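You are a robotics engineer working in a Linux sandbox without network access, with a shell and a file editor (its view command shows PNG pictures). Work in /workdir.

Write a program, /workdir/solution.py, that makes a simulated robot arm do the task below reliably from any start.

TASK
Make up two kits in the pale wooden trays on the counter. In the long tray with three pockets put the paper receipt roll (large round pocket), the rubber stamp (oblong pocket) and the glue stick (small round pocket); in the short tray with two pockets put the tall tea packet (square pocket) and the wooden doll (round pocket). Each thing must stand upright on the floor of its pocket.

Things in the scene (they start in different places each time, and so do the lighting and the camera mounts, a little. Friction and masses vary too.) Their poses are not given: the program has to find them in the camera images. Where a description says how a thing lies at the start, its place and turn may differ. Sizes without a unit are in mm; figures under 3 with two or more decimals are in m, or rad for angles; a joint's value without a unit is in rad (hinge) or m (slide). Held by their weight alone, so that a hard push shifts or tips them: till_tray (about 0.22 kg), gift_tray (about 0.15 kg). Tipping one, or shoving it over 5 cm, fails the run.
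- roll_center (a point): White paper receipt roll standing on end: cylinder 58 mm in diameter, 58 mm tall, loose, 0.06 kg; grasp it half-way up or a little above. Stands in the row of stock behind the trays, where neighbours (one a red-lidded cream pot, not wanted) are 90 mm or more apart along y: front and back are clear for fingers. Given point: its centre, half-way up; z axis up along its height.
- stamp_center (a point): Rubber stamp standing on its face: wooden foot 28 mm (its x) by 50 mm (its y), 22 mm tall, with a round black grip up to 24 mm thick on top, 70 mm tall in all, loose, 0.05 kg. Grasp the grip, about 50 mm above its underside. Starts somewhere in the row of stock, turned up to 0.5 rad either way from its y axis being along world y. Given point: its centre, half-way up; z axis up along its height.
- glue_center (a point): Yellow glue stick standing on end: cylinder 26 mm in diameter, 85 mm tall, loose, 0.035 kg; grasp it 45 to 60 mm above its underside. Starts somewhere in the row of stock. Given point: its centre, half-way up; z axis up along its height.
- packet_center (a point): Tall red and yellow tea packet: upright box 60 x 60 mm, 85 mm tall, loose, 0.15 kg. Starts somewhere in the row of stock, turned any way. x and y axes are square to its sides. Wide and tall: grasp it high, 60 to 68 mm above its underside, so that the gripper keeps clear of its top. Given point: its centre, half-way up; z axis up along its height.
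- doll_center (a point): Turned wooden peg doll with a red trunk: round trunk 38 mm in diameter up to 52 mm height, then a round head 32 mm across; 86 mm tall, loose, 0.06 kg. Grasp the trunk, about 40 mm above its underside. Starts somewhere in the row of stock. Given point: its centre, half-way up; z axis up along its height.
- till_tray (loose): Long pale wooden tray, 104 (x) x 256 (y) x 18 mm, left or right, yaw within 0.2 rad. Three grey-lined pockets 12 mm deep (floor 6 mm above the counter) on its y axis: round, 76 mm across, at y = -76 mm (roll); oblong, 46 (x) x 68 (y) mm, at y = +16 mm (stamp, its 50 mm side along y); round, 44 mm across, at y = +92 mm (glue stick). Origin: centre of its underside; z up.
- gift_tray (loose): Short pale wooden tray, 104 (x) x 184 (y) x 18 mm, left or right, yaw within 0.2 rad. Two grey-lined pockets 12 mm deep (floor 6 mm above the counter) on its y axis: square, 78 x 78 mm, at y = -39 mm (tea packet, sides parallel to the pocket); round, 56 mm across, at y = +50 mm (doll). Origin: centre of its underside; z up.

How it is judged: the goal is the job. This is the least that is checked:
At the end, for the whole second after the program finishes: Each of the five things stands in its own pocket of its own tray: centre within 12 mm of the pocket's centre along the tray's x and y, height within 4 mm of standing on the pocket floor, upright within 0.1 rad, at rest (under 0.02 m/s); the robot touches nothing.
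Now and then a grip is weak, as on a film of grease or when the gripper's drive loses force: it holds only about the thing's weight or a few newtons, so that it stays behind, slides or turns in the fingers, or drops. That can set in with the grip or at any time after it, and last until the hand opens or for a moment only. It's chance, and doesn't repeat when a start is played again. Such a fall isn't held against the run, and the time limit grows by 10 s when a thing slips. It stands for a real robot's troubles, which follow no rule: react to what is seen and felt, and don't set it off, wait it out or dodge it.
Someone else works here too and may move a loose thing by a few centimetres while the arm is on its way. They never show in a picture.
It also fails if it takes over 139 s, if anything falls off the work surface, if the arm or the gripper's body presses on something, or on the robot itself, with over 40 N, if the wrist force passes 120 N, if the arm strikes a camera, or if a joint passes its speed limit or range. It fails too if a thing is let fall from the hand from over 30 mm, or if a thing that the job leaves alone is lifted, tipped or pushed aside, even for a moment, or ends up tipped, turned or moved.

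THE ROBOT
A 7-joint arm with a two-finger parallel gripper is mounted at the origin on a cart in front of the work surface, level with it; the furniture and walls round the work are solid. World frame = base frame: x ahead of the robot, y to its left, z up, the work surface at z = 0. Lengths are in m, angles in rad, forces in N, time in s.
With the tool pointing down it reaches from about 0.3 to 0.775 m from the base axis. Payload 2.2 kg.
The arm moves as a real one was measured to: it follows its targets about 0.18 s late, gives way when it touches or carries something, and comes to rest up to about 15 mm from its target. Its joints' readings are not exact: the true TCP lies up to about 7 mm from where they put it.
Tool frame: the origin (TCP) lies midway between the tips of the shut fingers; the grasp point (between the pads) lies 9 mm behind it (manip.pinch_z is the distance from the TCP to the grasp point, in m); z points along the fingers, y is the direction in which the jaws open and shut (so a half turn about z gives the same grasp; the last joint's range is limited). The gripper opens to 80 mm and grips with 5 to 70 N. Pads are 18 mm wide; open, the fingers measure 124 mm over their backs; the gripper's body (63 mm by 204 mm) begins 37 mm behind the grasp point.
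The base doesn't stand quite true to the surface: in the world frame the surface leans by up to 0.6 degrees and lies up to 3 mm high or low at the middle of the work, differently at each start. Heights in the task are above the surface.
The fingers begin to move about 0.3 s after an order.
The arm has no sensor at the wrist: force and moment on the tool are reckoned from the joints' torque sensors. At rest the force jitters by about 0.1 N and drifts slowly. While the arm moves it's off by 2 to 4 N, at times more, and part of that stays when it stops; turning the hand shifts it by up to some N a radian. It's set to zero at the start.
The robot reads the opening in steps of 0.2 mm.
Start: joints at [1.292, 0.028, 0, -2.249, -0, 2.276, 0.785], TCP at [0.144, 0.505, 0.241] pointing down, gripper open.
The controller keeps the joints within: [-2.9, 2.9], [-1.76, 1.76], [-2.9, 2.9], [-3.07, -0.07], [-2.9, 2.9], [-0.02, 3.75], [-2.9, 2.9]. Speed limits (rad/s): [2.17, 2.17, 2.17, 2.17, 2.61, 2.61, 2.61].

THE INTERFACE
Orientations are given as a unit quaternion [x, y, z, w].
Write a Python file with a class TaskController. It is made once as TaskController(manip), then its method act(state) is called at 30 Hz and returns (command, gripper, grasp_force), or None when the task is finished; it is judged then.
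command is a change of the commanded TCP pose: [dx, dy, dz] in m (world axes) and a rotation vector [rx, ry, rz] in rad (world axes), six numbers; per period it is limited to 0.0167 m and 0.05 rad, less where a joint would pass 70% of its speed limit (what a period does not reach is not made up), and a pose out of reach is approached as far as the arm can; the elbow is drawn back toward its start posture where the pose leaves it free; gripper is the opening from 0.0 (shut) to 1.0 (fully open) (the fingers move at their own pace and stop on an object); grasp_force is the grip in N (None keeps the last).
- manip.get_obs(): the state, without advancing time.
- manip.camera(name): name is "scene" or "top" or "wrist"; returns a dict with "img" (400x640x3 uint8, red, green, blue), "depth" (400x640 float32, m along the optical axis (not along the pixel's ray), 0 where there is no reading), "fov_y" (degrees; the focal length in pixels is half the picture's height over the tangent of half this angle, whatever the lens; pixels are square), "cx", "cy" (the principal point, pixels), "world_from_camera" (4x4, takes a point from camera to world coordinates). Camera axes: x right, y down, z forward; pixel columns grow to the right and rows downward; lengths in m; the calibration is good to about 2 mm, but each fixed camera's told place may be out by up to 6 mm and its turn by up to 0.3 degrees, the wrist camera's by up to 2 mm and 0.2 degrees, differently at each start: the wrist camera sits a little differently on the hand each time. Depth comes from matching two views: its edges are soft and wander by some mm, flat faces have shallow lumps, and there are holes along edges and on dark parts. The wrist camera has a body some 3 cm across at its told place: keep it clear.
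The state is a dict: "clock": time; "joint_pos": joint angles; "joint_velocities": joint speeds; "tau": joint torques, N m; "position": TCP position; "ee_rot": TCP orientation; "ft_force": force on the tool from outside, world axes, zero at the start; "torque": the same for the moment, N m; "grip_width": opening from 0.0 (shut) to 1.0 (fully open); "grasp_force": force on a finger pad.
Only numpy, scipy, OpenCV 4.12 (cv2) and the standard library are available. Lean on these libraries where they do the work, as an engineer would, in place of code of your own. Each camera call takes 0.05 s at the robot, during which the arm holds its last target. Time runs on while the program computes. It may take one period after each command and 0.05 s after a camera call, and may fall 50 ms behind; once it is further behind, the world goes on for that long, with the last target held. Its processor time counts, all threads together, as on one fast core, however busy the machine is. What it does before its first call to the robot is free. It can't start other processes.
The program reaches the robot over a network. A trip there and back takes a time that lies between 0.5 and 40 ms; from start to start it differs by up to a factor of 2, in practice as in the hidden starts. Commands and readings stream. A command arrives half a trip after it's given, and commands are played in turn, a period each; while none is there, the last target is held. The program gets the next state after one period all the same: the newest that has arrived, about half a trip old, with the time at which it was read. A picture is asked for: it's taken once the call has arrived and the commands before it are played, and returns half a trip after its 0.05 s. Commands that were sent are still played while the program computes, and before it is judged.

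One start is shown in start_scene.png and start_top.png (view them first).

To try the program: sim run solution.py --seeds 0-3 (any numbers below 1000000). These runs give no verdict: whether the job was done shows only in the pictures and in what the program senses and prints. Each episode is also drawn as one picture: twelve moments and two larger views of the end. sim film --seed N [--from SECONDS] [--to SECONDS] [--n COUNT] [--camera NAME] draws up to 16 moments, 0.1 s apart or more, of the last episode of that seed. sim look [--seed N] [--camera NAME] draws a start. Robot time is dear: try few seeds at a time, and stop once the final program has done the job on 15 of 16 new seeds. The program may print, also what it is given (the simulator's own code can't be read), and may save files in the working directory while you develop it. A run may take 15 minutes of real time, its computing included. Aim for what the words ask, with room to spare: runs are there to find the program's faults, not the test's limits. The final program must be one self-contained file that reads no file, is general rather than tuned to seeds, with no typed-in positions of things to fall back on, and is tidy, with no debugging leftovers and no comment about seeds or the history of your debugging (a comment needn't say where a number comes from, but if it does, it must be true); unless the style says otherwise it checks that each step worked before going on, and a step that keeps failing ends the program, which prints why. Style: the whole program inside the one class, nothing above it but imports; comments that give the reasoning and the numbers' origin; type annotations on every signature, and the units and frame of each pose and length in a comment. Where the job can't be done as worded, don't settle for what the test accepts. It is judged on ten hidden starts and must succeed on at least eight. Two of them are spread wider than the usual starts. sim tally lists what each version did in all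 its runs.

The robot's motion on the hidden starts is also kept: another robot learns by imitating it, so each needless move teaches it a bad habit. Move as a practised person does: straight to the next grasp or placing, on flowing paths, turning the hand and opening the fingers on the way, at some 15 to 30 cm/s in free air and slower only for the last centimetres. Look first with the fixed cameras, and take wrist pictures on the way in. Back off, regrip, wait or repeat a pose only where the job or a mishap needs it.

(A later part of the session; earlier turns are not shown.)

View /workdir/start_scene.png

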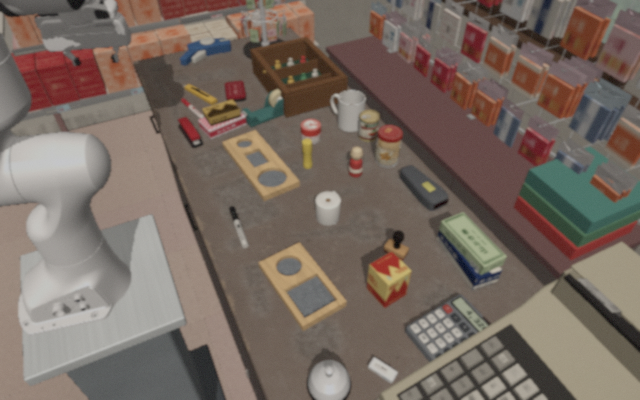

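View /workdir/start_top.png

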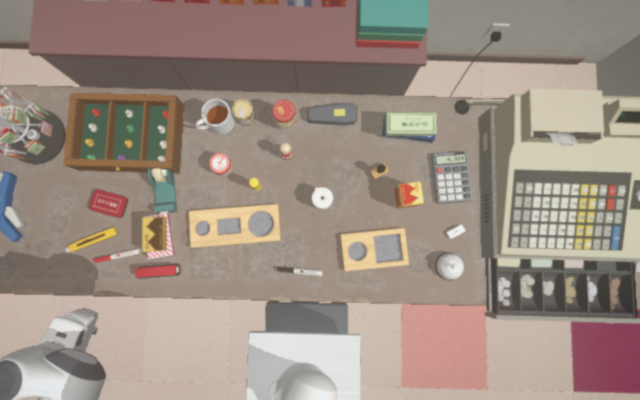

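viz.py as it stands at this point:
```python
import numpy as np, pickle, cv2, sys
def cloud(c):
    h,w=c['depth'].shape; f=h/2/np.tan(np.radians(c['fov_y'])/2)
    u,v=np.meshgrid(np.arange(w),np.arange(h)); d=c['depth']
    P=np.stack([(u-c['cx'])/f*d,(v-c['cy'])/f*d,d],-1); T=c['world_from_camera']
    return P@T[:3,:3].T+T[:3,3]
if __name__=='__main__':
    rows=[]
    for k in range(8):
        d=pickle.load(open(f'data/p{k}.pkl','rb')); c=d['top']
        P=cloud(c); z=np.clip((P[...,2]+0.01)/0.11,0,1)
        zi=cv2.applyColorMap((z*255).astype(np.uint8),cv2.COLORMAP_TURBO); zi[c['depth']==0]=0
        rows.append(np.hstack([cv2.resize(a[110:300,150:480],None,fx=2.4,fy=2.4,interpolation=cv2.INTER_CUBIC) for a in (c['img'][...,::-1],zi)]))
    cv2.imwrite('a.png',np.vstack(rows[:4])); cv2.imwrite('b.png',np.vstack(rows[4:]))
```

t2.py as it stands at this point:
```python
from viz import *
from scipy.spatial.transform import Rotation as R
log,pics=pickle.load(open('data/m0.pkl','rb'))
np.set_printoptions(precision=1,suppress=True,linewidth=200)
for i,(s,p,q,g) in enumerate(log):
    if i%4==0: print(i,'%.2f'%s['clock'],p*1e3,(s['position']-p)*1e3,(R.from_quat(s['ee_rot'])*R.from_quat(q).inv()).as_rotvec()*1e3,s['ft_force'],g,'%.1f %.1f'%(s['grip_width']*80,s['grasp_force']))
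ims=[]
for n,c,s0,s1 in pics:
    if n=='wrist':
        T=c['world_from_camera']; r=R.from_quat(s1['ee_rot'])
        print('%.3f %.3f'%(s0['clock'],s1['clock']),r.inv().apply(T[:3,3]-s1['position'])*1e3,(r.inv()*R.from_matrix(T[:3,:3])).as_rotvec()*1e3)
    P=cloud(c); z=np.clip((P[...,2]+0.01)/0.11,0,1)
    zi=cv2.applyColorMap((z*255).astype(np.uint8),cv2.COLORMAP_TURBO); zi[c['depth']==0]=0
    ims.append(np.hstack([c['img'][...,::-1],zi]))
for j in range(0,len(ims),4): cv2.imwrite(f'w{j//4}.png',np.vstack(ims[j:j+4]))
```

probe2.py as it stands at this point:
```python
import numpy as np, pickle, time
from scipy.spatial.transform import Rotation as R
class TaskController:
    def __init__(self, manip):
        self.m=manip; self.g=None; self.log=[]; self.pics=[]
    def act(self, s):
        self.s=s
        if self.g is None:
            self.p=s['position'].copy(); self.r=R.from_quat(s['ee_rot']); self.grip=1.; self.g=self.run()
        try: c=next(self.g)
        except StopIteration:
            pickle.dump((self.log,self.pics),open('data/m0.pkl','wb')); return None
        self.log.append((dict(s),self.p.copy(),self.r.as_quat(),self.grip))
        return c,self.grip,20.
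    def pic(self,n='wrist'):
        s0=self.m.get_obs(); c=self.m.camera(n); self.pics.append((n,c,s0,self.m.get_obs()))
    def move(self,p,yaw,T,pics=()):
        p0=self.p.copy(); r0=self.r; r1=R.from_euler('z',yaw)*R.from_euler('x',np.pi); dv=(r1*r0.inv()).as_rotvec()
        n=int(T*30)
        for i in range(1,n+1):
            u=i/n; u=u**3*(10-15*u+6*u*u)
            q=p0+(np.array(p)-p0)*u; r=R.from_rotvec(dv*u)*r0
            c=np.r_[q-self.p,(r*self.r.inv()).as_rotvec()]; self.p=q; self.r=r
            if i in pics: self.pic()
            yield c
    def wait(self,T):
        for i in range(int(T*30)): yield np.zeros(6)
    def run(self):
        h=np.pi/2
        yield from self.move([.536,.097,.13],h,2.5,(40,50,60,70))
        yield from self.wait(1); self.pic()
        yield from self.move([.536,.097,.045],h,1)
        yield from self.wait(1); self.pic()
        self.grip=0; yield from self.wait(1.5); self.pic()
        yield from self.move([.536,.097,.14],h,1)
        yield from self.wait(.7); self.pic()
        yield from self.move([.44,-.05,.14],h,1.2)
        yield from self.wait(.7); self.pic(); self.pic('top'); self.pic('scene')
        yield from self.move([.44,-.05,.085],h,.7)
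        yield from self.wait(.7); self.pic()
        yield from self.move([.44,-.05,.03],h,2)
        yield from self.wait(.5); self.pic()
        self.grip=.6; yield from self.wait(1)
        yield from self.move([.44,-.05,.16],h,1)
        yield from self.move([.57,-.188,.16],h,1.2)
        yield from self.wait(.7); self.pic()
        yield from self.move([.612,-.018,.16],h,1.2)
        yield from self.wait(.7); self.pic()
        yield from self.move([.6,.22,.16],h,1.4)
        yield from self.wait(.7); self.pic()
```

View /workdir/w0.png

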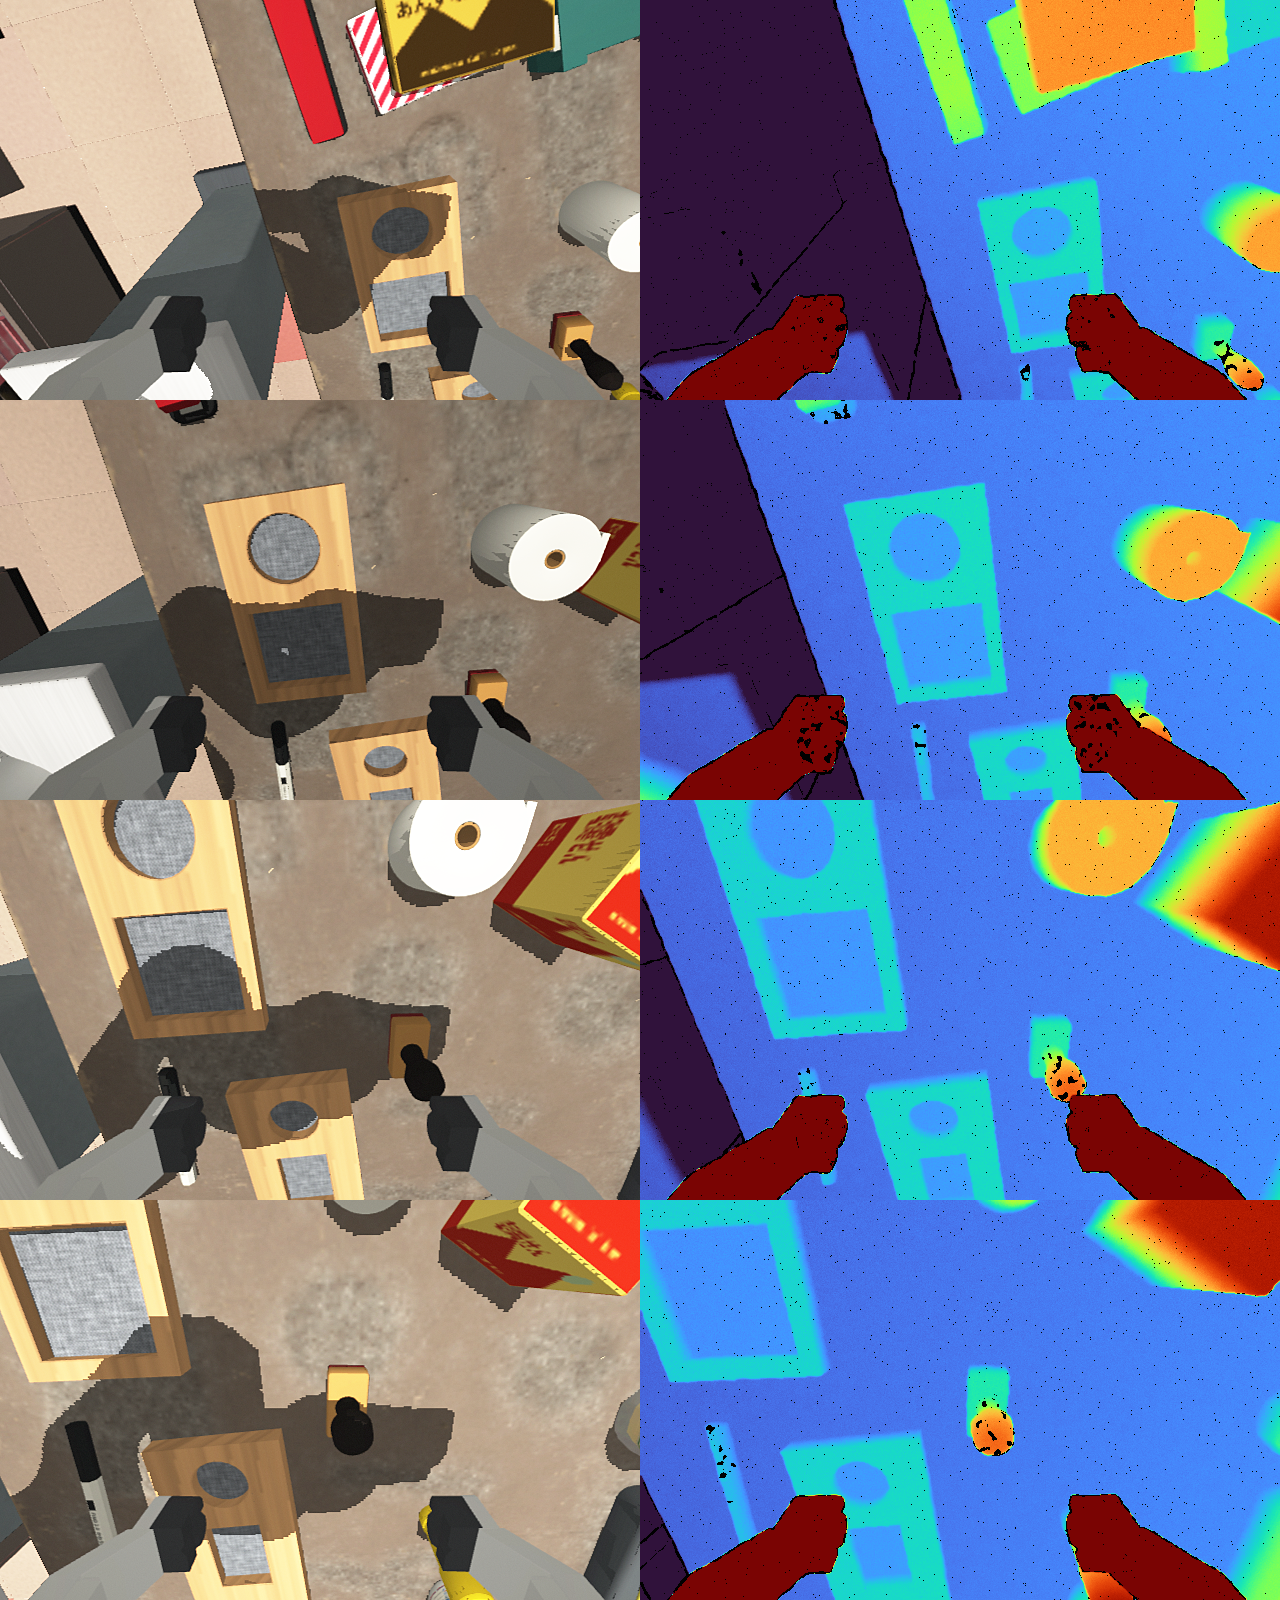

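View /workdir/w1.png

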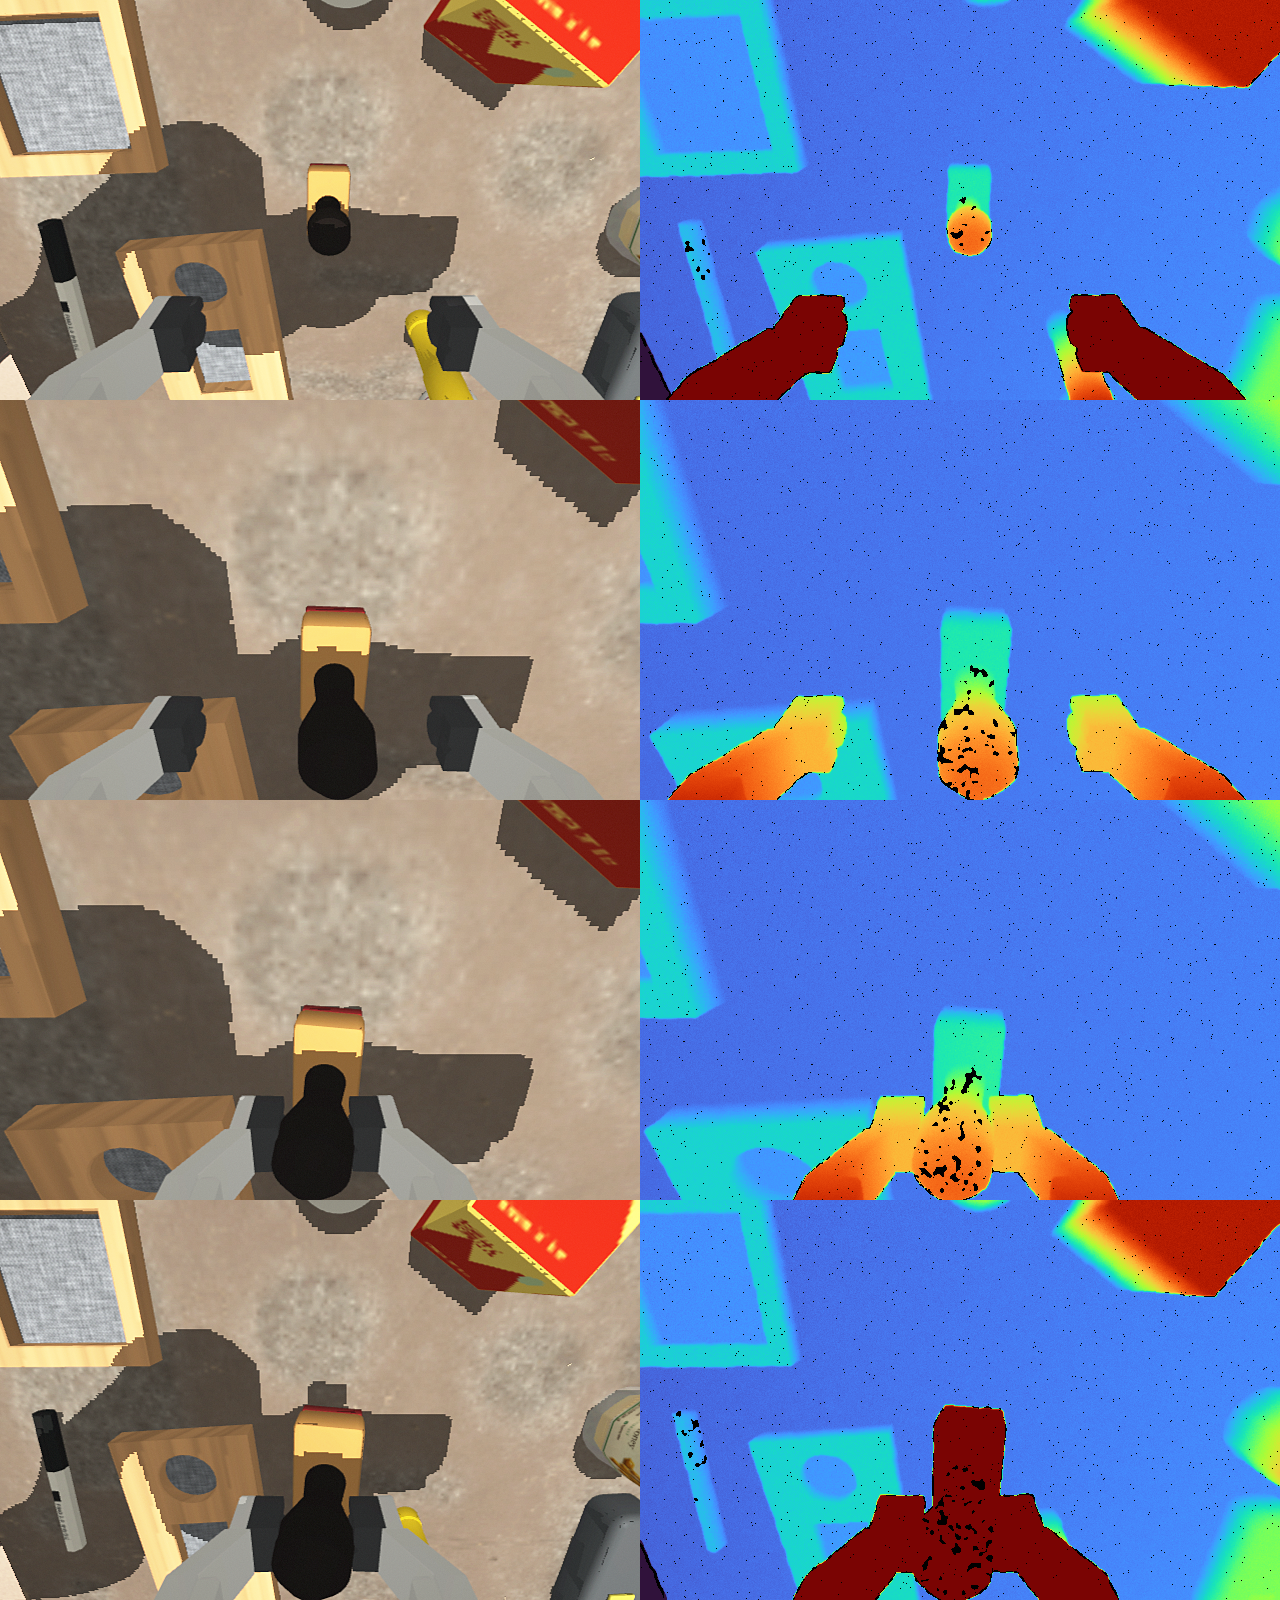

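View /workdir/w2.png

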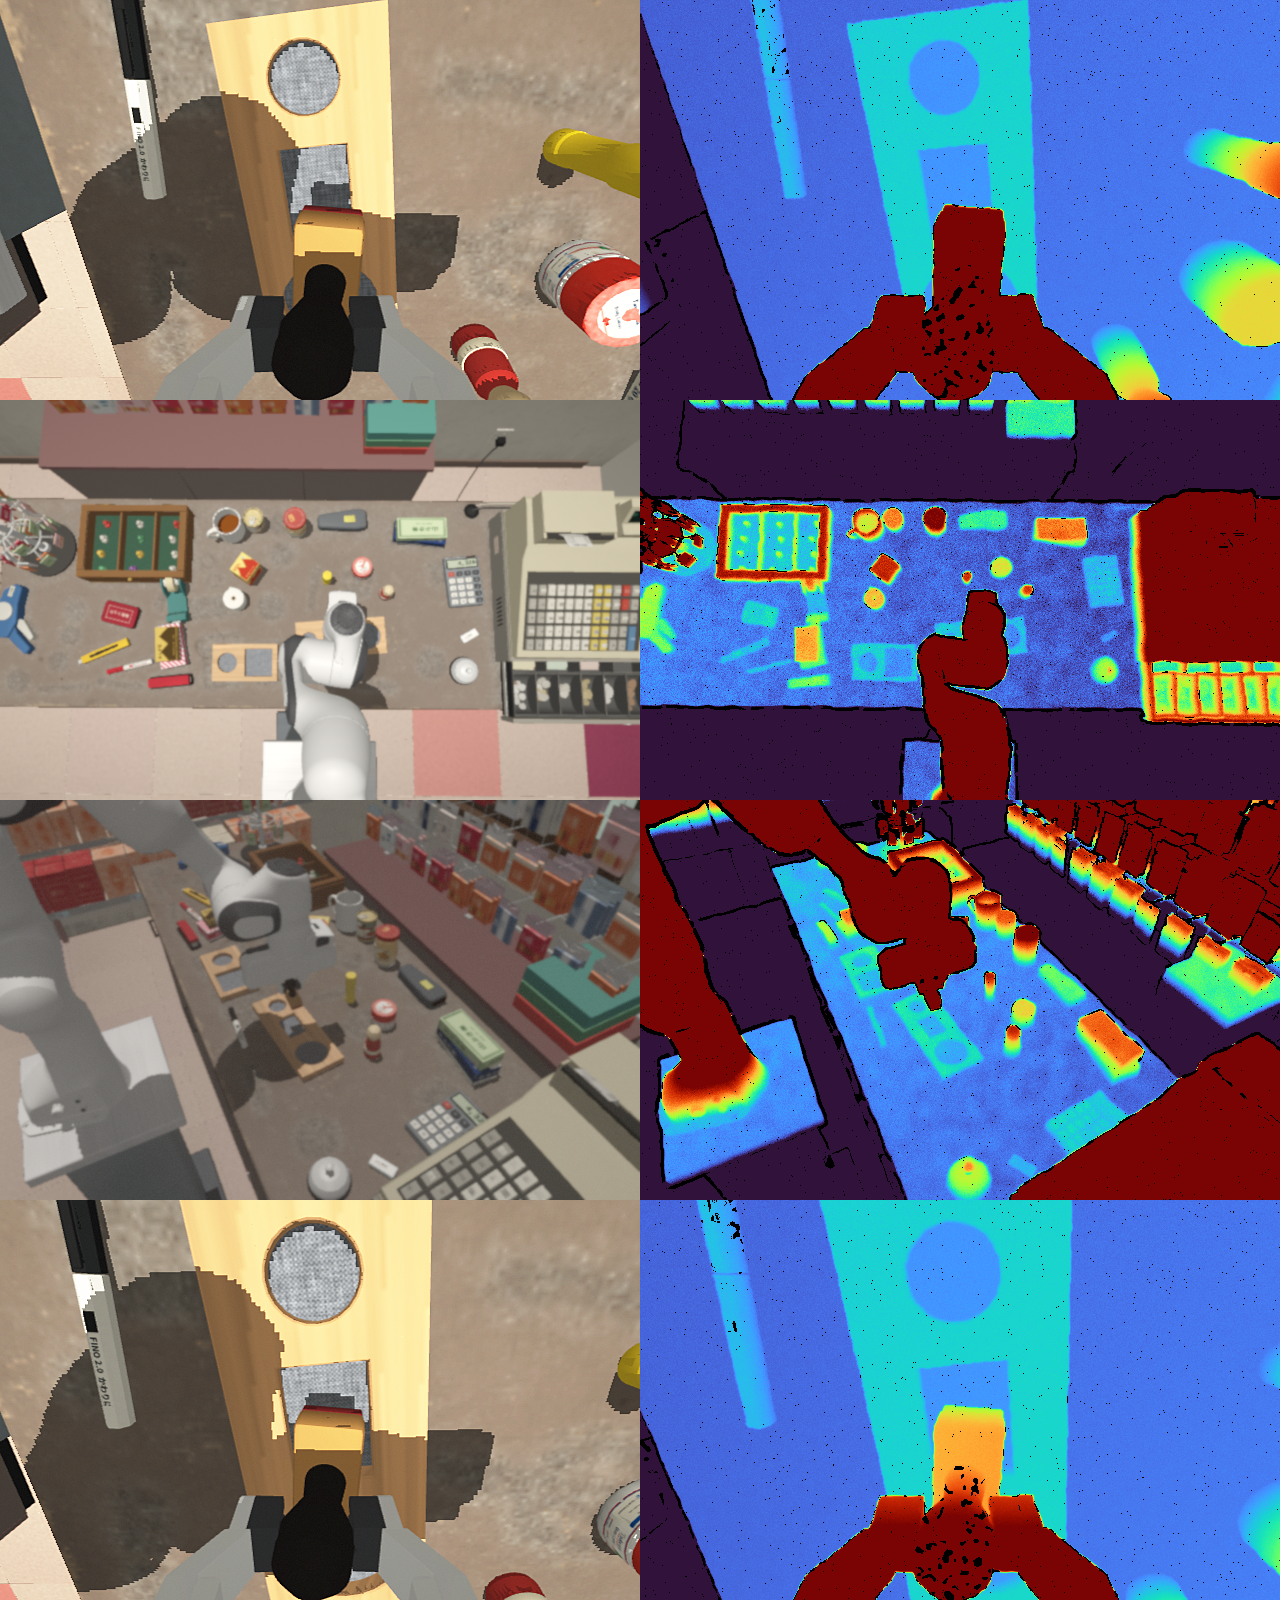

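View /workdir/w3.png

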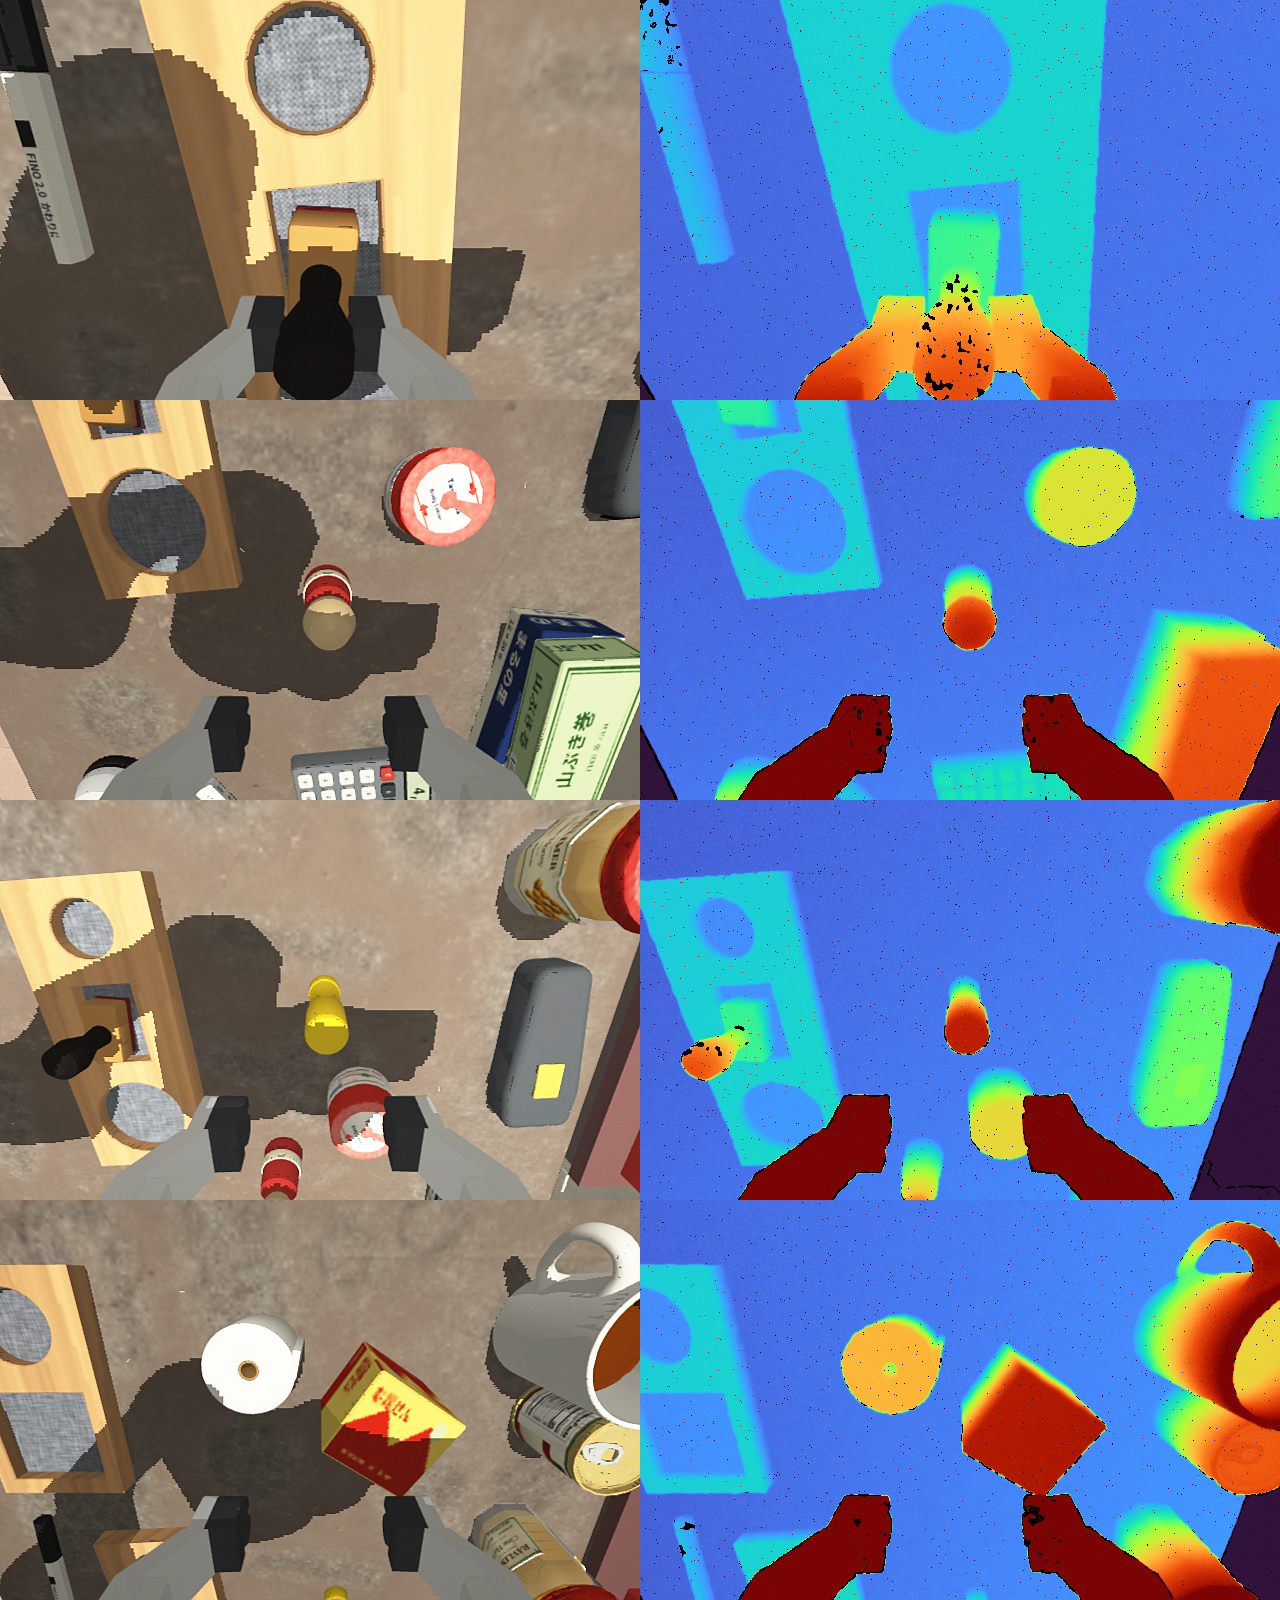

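```bash
cd /workdir; cat > t3.py <<'E'
from viz import *
from scipy.spatial.transform import Rotation as R
from scipy.optimize import least_squares
log,pics=pickle.load(open('data/m0.pkl','rb'))
np.set_printoptions(precision=2,suppress=True,linewidth=200)
t=np.array([l[0]['clock'] for l in log]); c=np.array([l[1] for l in log]); p=np.array([l[0]['position'] for l in log])
# command i issued: just before next state
ti=np.r_[t[1:]-1/30,t[-1]]
keep=(t<14.4)|(t>16.6)
def sim(x):
    d,w,z=x; T=np.arange(0,t[-1]+.01,.002); u=c[np.clip(np.searchsorted(ti,T-d)-1,0,None)]
    u=np.stack([np.interp(T-d,ti,c[:,k]) for k in range(3)],1) if 0 else u
    from scipy.signal import lsim
    return np.stack([np.interp(t,T,lsim(([w*w],[1,2*z*w,w*w]),u[:,k]-c[0,k],T)[1]+c[0,k]) for k in range(3)],1)
for d in (0,.02,.04,.06,.08,.1):
    r=least_squares(lambda x:(sim([d,*x])-p)[keep].ravel(),[12,1]); print(d,r.x,(r.fun.reshape(-1,3).std(0)*1e3), d+2*r.x[1]/r.x[0])
def fk(q):
    a=[0,0,0,.0825,-.0825,0,.088];d=[.333,0,.316,0,.384,0,0];al=np.array([0,-1,1,1,-1,1,1])*np.pi/2;T=np.eye(4)
    for i in range(7):
        ca,sa,ct,st=np.cos(al[i]),np.sin(al[i]),np.cos(q[i]),np.sin(q[i])
        T=T@np.array([[ct,-st,0,a[i]],[st*ca,ct*ca,-sa,-sa*d[i]],[st*sa,ct*sa,ca,ca*d[i]],[0,0,0,1]])
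    return T
for i in (0,100,300,600):
    s=log[i][0];T=fk(s['joint_pos']);print(T[:3,:3].T@(s['position']-T[:3,3])*1e3,(R.from_matrix(T[:3,:3]).inv()*R.from_quat(s['ee_rot'])).as_rotvec(),s['joint_pos'])
def plot(sets,name):
    im=np.full((700,450*len(sets),3),255,np.uint8)
    for k,Q in enumerate(sets):
        for g in range(0,110,10): cv2.line(im,(450*k,660-g*6),(450*k+440,660-g*6),(220,220,220)); cv2.putText(im,str(g),(450*k,660-g*6),0,.4,0)
        for g in range(0,70,10): cv2.line(im,(450*k+20+g*6,0),(450*k+20+g*6,700),(220,220,220))
        for a,b in Q*1e3:
            if 0<=a<70 and -5<b<108: im[int(660-b*6),int(450*k+20+a*6)]=0
    cv2.imwrite(name,im)
sets=[]
for k,xy,top in((5,(.536,.097),.07),(13,(.57,-.188),.086),(14,(.612,-.018),.085)):
    P=cloud(pics[k][1]).reshape(-1,3); d=np.hypot(*(P[:,:2]-xy).T); z0=np.median(P[(d<.06)&(P[:,2]<.01),2])
    m=(d<.03)&(P[:,2]>z0+top-.012)&(P[:,2]<.1); cc=np.array(cv2.minEnclosingCircle((P[m,:2]*1e3).astype(np.float32))[0])/1e3
    d=np.hypot(*(P[:,:2]-cc).T); m=d<.031; sets.append(np.c_[d[m],P[m,2]-z0]); print(cc,z0)
P=cloud(pics[4][1]).reshape(-1,3); s=pics[4][3]; Q=R.from_quat(s['ee_rot']).inv().apply(P-s['position']); m=(Q[:,2]<.004)&(Q[:,2]>-.06)
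sets.append(np.c_[abs(Q[m,1])-.02,-Q[m,2]+.01]); print(np.percentile(Q[m],[.5,99.5],axis=0)*1e3)
plot(sets,'a.png')
E
python3 t3.py
```

View /workdir/a.png

```text
0 [5.84 0.69] [5.32 3.38 3.48] 0.23763103486453033
0.02 [6.31 0.69] [5.31 3.19 3.4 ] 0.23941360113932617
0.04 [6.85 0.69] [5.31 3.03 3.34] 0.24113288520196524
0.06 [7.49 0.68] [5.3  2.9  3.29] 0.2427286173322048
0.08 [8.25 0.68] [5.3  2.79 3.25] 0.2442732308341513
0.1 [9.17 0.67] [5.31 2.71 3.23] 0.2456864426744293
[ -0.   -0.  219.2] [ 0.   -0.   -0.79] [ 1.29  0.03  0.   -2.25 -0.    2.28  0.79]
[  0.   -0.  219.2] [ 0.    0.   -0.79] [ 0.45  0.28 -0.26 -2.26  0.12  2.53 -0.67]
[  0.   -0.  219.2] [ 0.    0.   -0.79] [ 0.02  0.06 -0.13 -2.55  0.02  2.59 -0.87]
[  0.   -0.  219.2] [ 0.    0.   -0.79] [-0.06  0.37  0.03 -2.    0.    2.38 -0.83]
[0.54 0.09] 0.006052597057408932
[ 0.57 -0.2 ] 0.004615814312043498
[ 0.61 -0.03] 0.005543258218161415
[[-16.44 -66.77 -41.24]
 [ 10.89  67.08  -0.4 ]]
```

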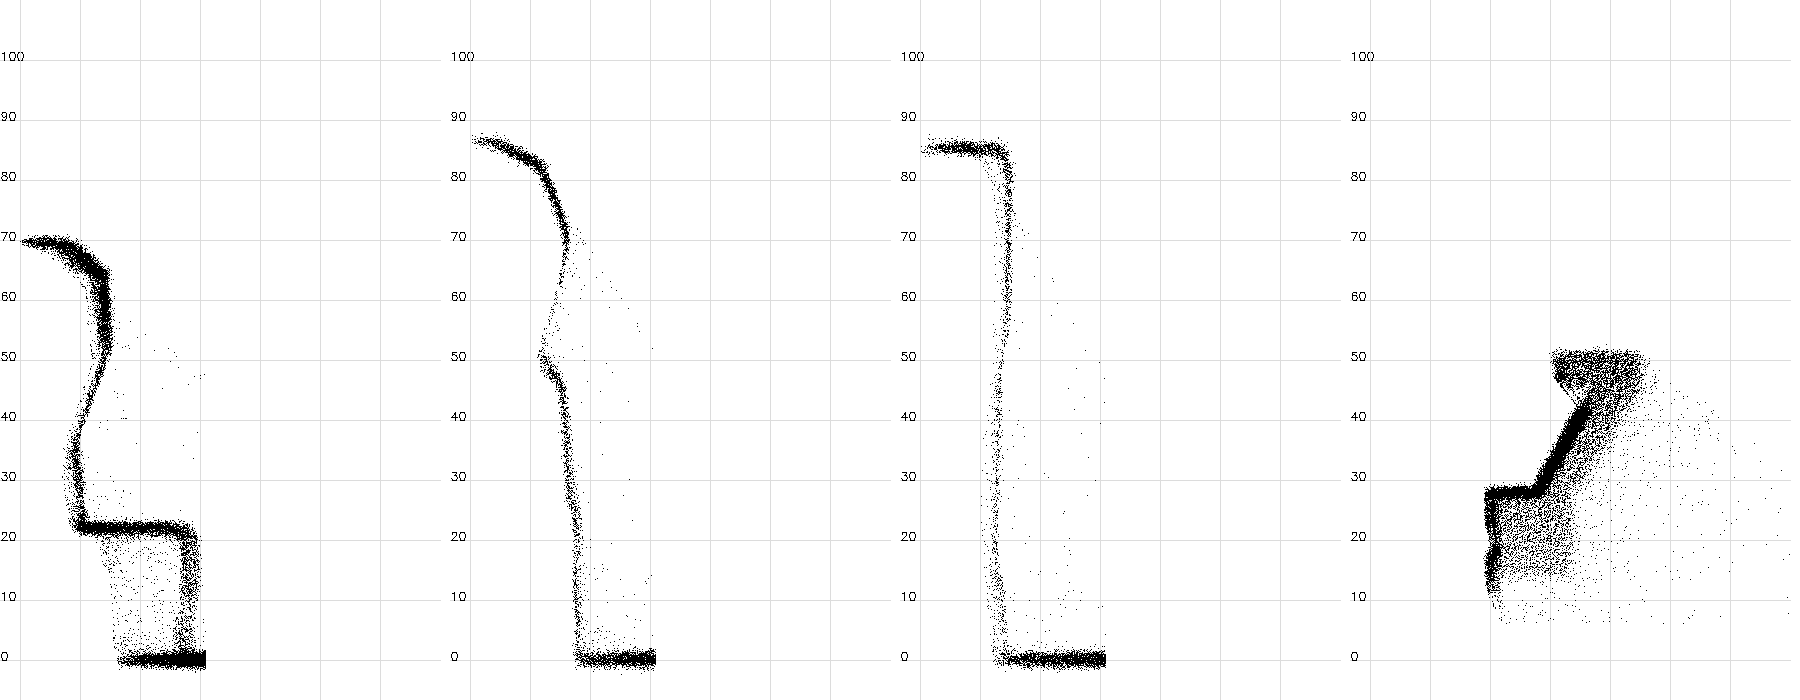

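```bash
cd /workdir; python3 - <<'E'
s=open('probe2.py').read()
s=s[:s.index('    def run(self)')].replace('m0.pkl','m1.pkl')+'''    def run(self):
        h=np.pi/2
        yield from self.move([.573,-.2,.12],h,3)
        yield from self.wait(.4); self.pic()
        yield from self.move([.575,-.2,.058],h,.8)
        yield from self.wait(.4); self.pic()
        f0=self.s['ft_force'][2]
        for i in range(70):
            if i%3==0: print(np.round(self.s['position']*1e3,1),round(self.p[2]*1e3,1),round(self.s['ft_force'][2]-f0,1))
            if self.s['ft_force'][2]-f0>5: break
            self.p=self.p+[0,0,-.0005]
            yield np.array([0,0,-.0005,0,0,0])
        self.pic()
        z=self.s['position'][2]
        yield from self.move([.575,-.2,z+.007],h,.4)
        yield from self.wait(.3)
        self.grip=0; yield from self.wait(1.1); self.pic(); print(self.s['position'],self.s['grip_width']*80)
        yield from self.move([.575,-.2,.1],h,.6)
        yield from self.wait(.3); self.pic(); print(self.s['position'],self.s['grip_width']*80)
        yield from self.move([.575,-.2,z+.004],h,.6)
        yield from self.wait(.3)
        self.grip=1; yield from self.wait(.6)
'''
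open('probe3.py','w').write(s)
E
sim run probe3.py --seeds 0; python3 - <<'E'
from viz import *
log,pics=pickle.load(open('data/m1.pkl','rb'))
for n,c,s0,s1 in pics:
    P=cloud(c).reshape(-1,3); d=np.hypot(P[:,0]-.57,P[:,1]+.2); print(np.median(P[(d<.06)&(P[:,2]<.012),2]))
cv2.imwrite('a.png',np.vstack([np.hstack([p[1]['img'][...,::-1] for p in pics[i:i+2]]) for i in (1,3)]))
E
```

View /workdir/a.png

```text
seed 0: ran (12.73 s)
  peaks (forces smoothed over 0.04 s; joint_speed as a share of its limit): {'wrist_N': 6.68, 'joint_speed': 0.66}
  printed:
    [ 567.  -191.8   59.3] 58.0 0.0
    [ 567.7 -192.4   59.3] 56.5 -0.4
    [ 567.6 -192.3   59.1] 55.0 -0.8
    [ 567.7 -192.    58.8] 53.5 -0.2
    [ 567.8 -191.8   58.5] 52.0 0.2
    [ 567.8 -191.8   58. ] 50.5 0.3
    [ 567.8 -191.8   57.2] 49.0 0.7
    [ 567.6 -191.9   55.8] 47.5 -0.0
    [ 567.5 -191.9   54.2] 46.0 -0.3
    [ 567.3 -191.8   52.6] 44.5 -0.4
    [ 567.1 -191.8   51. ] 43.0 0.1
    [ 566.9 -191.7   49.5] 41.5 -0.1
    [ 566.8 -191.6   48. ] 40.0 0.5
    [ 566.6 -191.6   46.6] 38.5 -1.3
    [ 566.5 -191.6   45.1] 37.0 -0.8
    [ 566.3 -191.5   43.7] 35.5 -0.2
    [ 566.7 -192.    43.3] 34.0 1.2
    [ 566.9 -192.4   43.1] 32.5 2.3
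    [ 567.2 -192.7   42.9] 31.0 3.2
    [ 567.4 -192.7   42.9] 29.5 3.8
    [ 567.7 -192.8   42.8] 28.0 4.5
    [ 567.9 -192.9   42.8] 26.5 4.8
    [ 0.57169948 -0.19345801  0.04630685] 30.795527950310557
    [ 0.57639483 -0.19463139  0.10026895] 28.855652173913043
seed 0 drawn, picture: /workdir/pics/film_10_0.png
1 run
0.004822620599424565
0.004771805768012949
0.004548535243601631
0.0045814823926393355
0.004601036865888752
```

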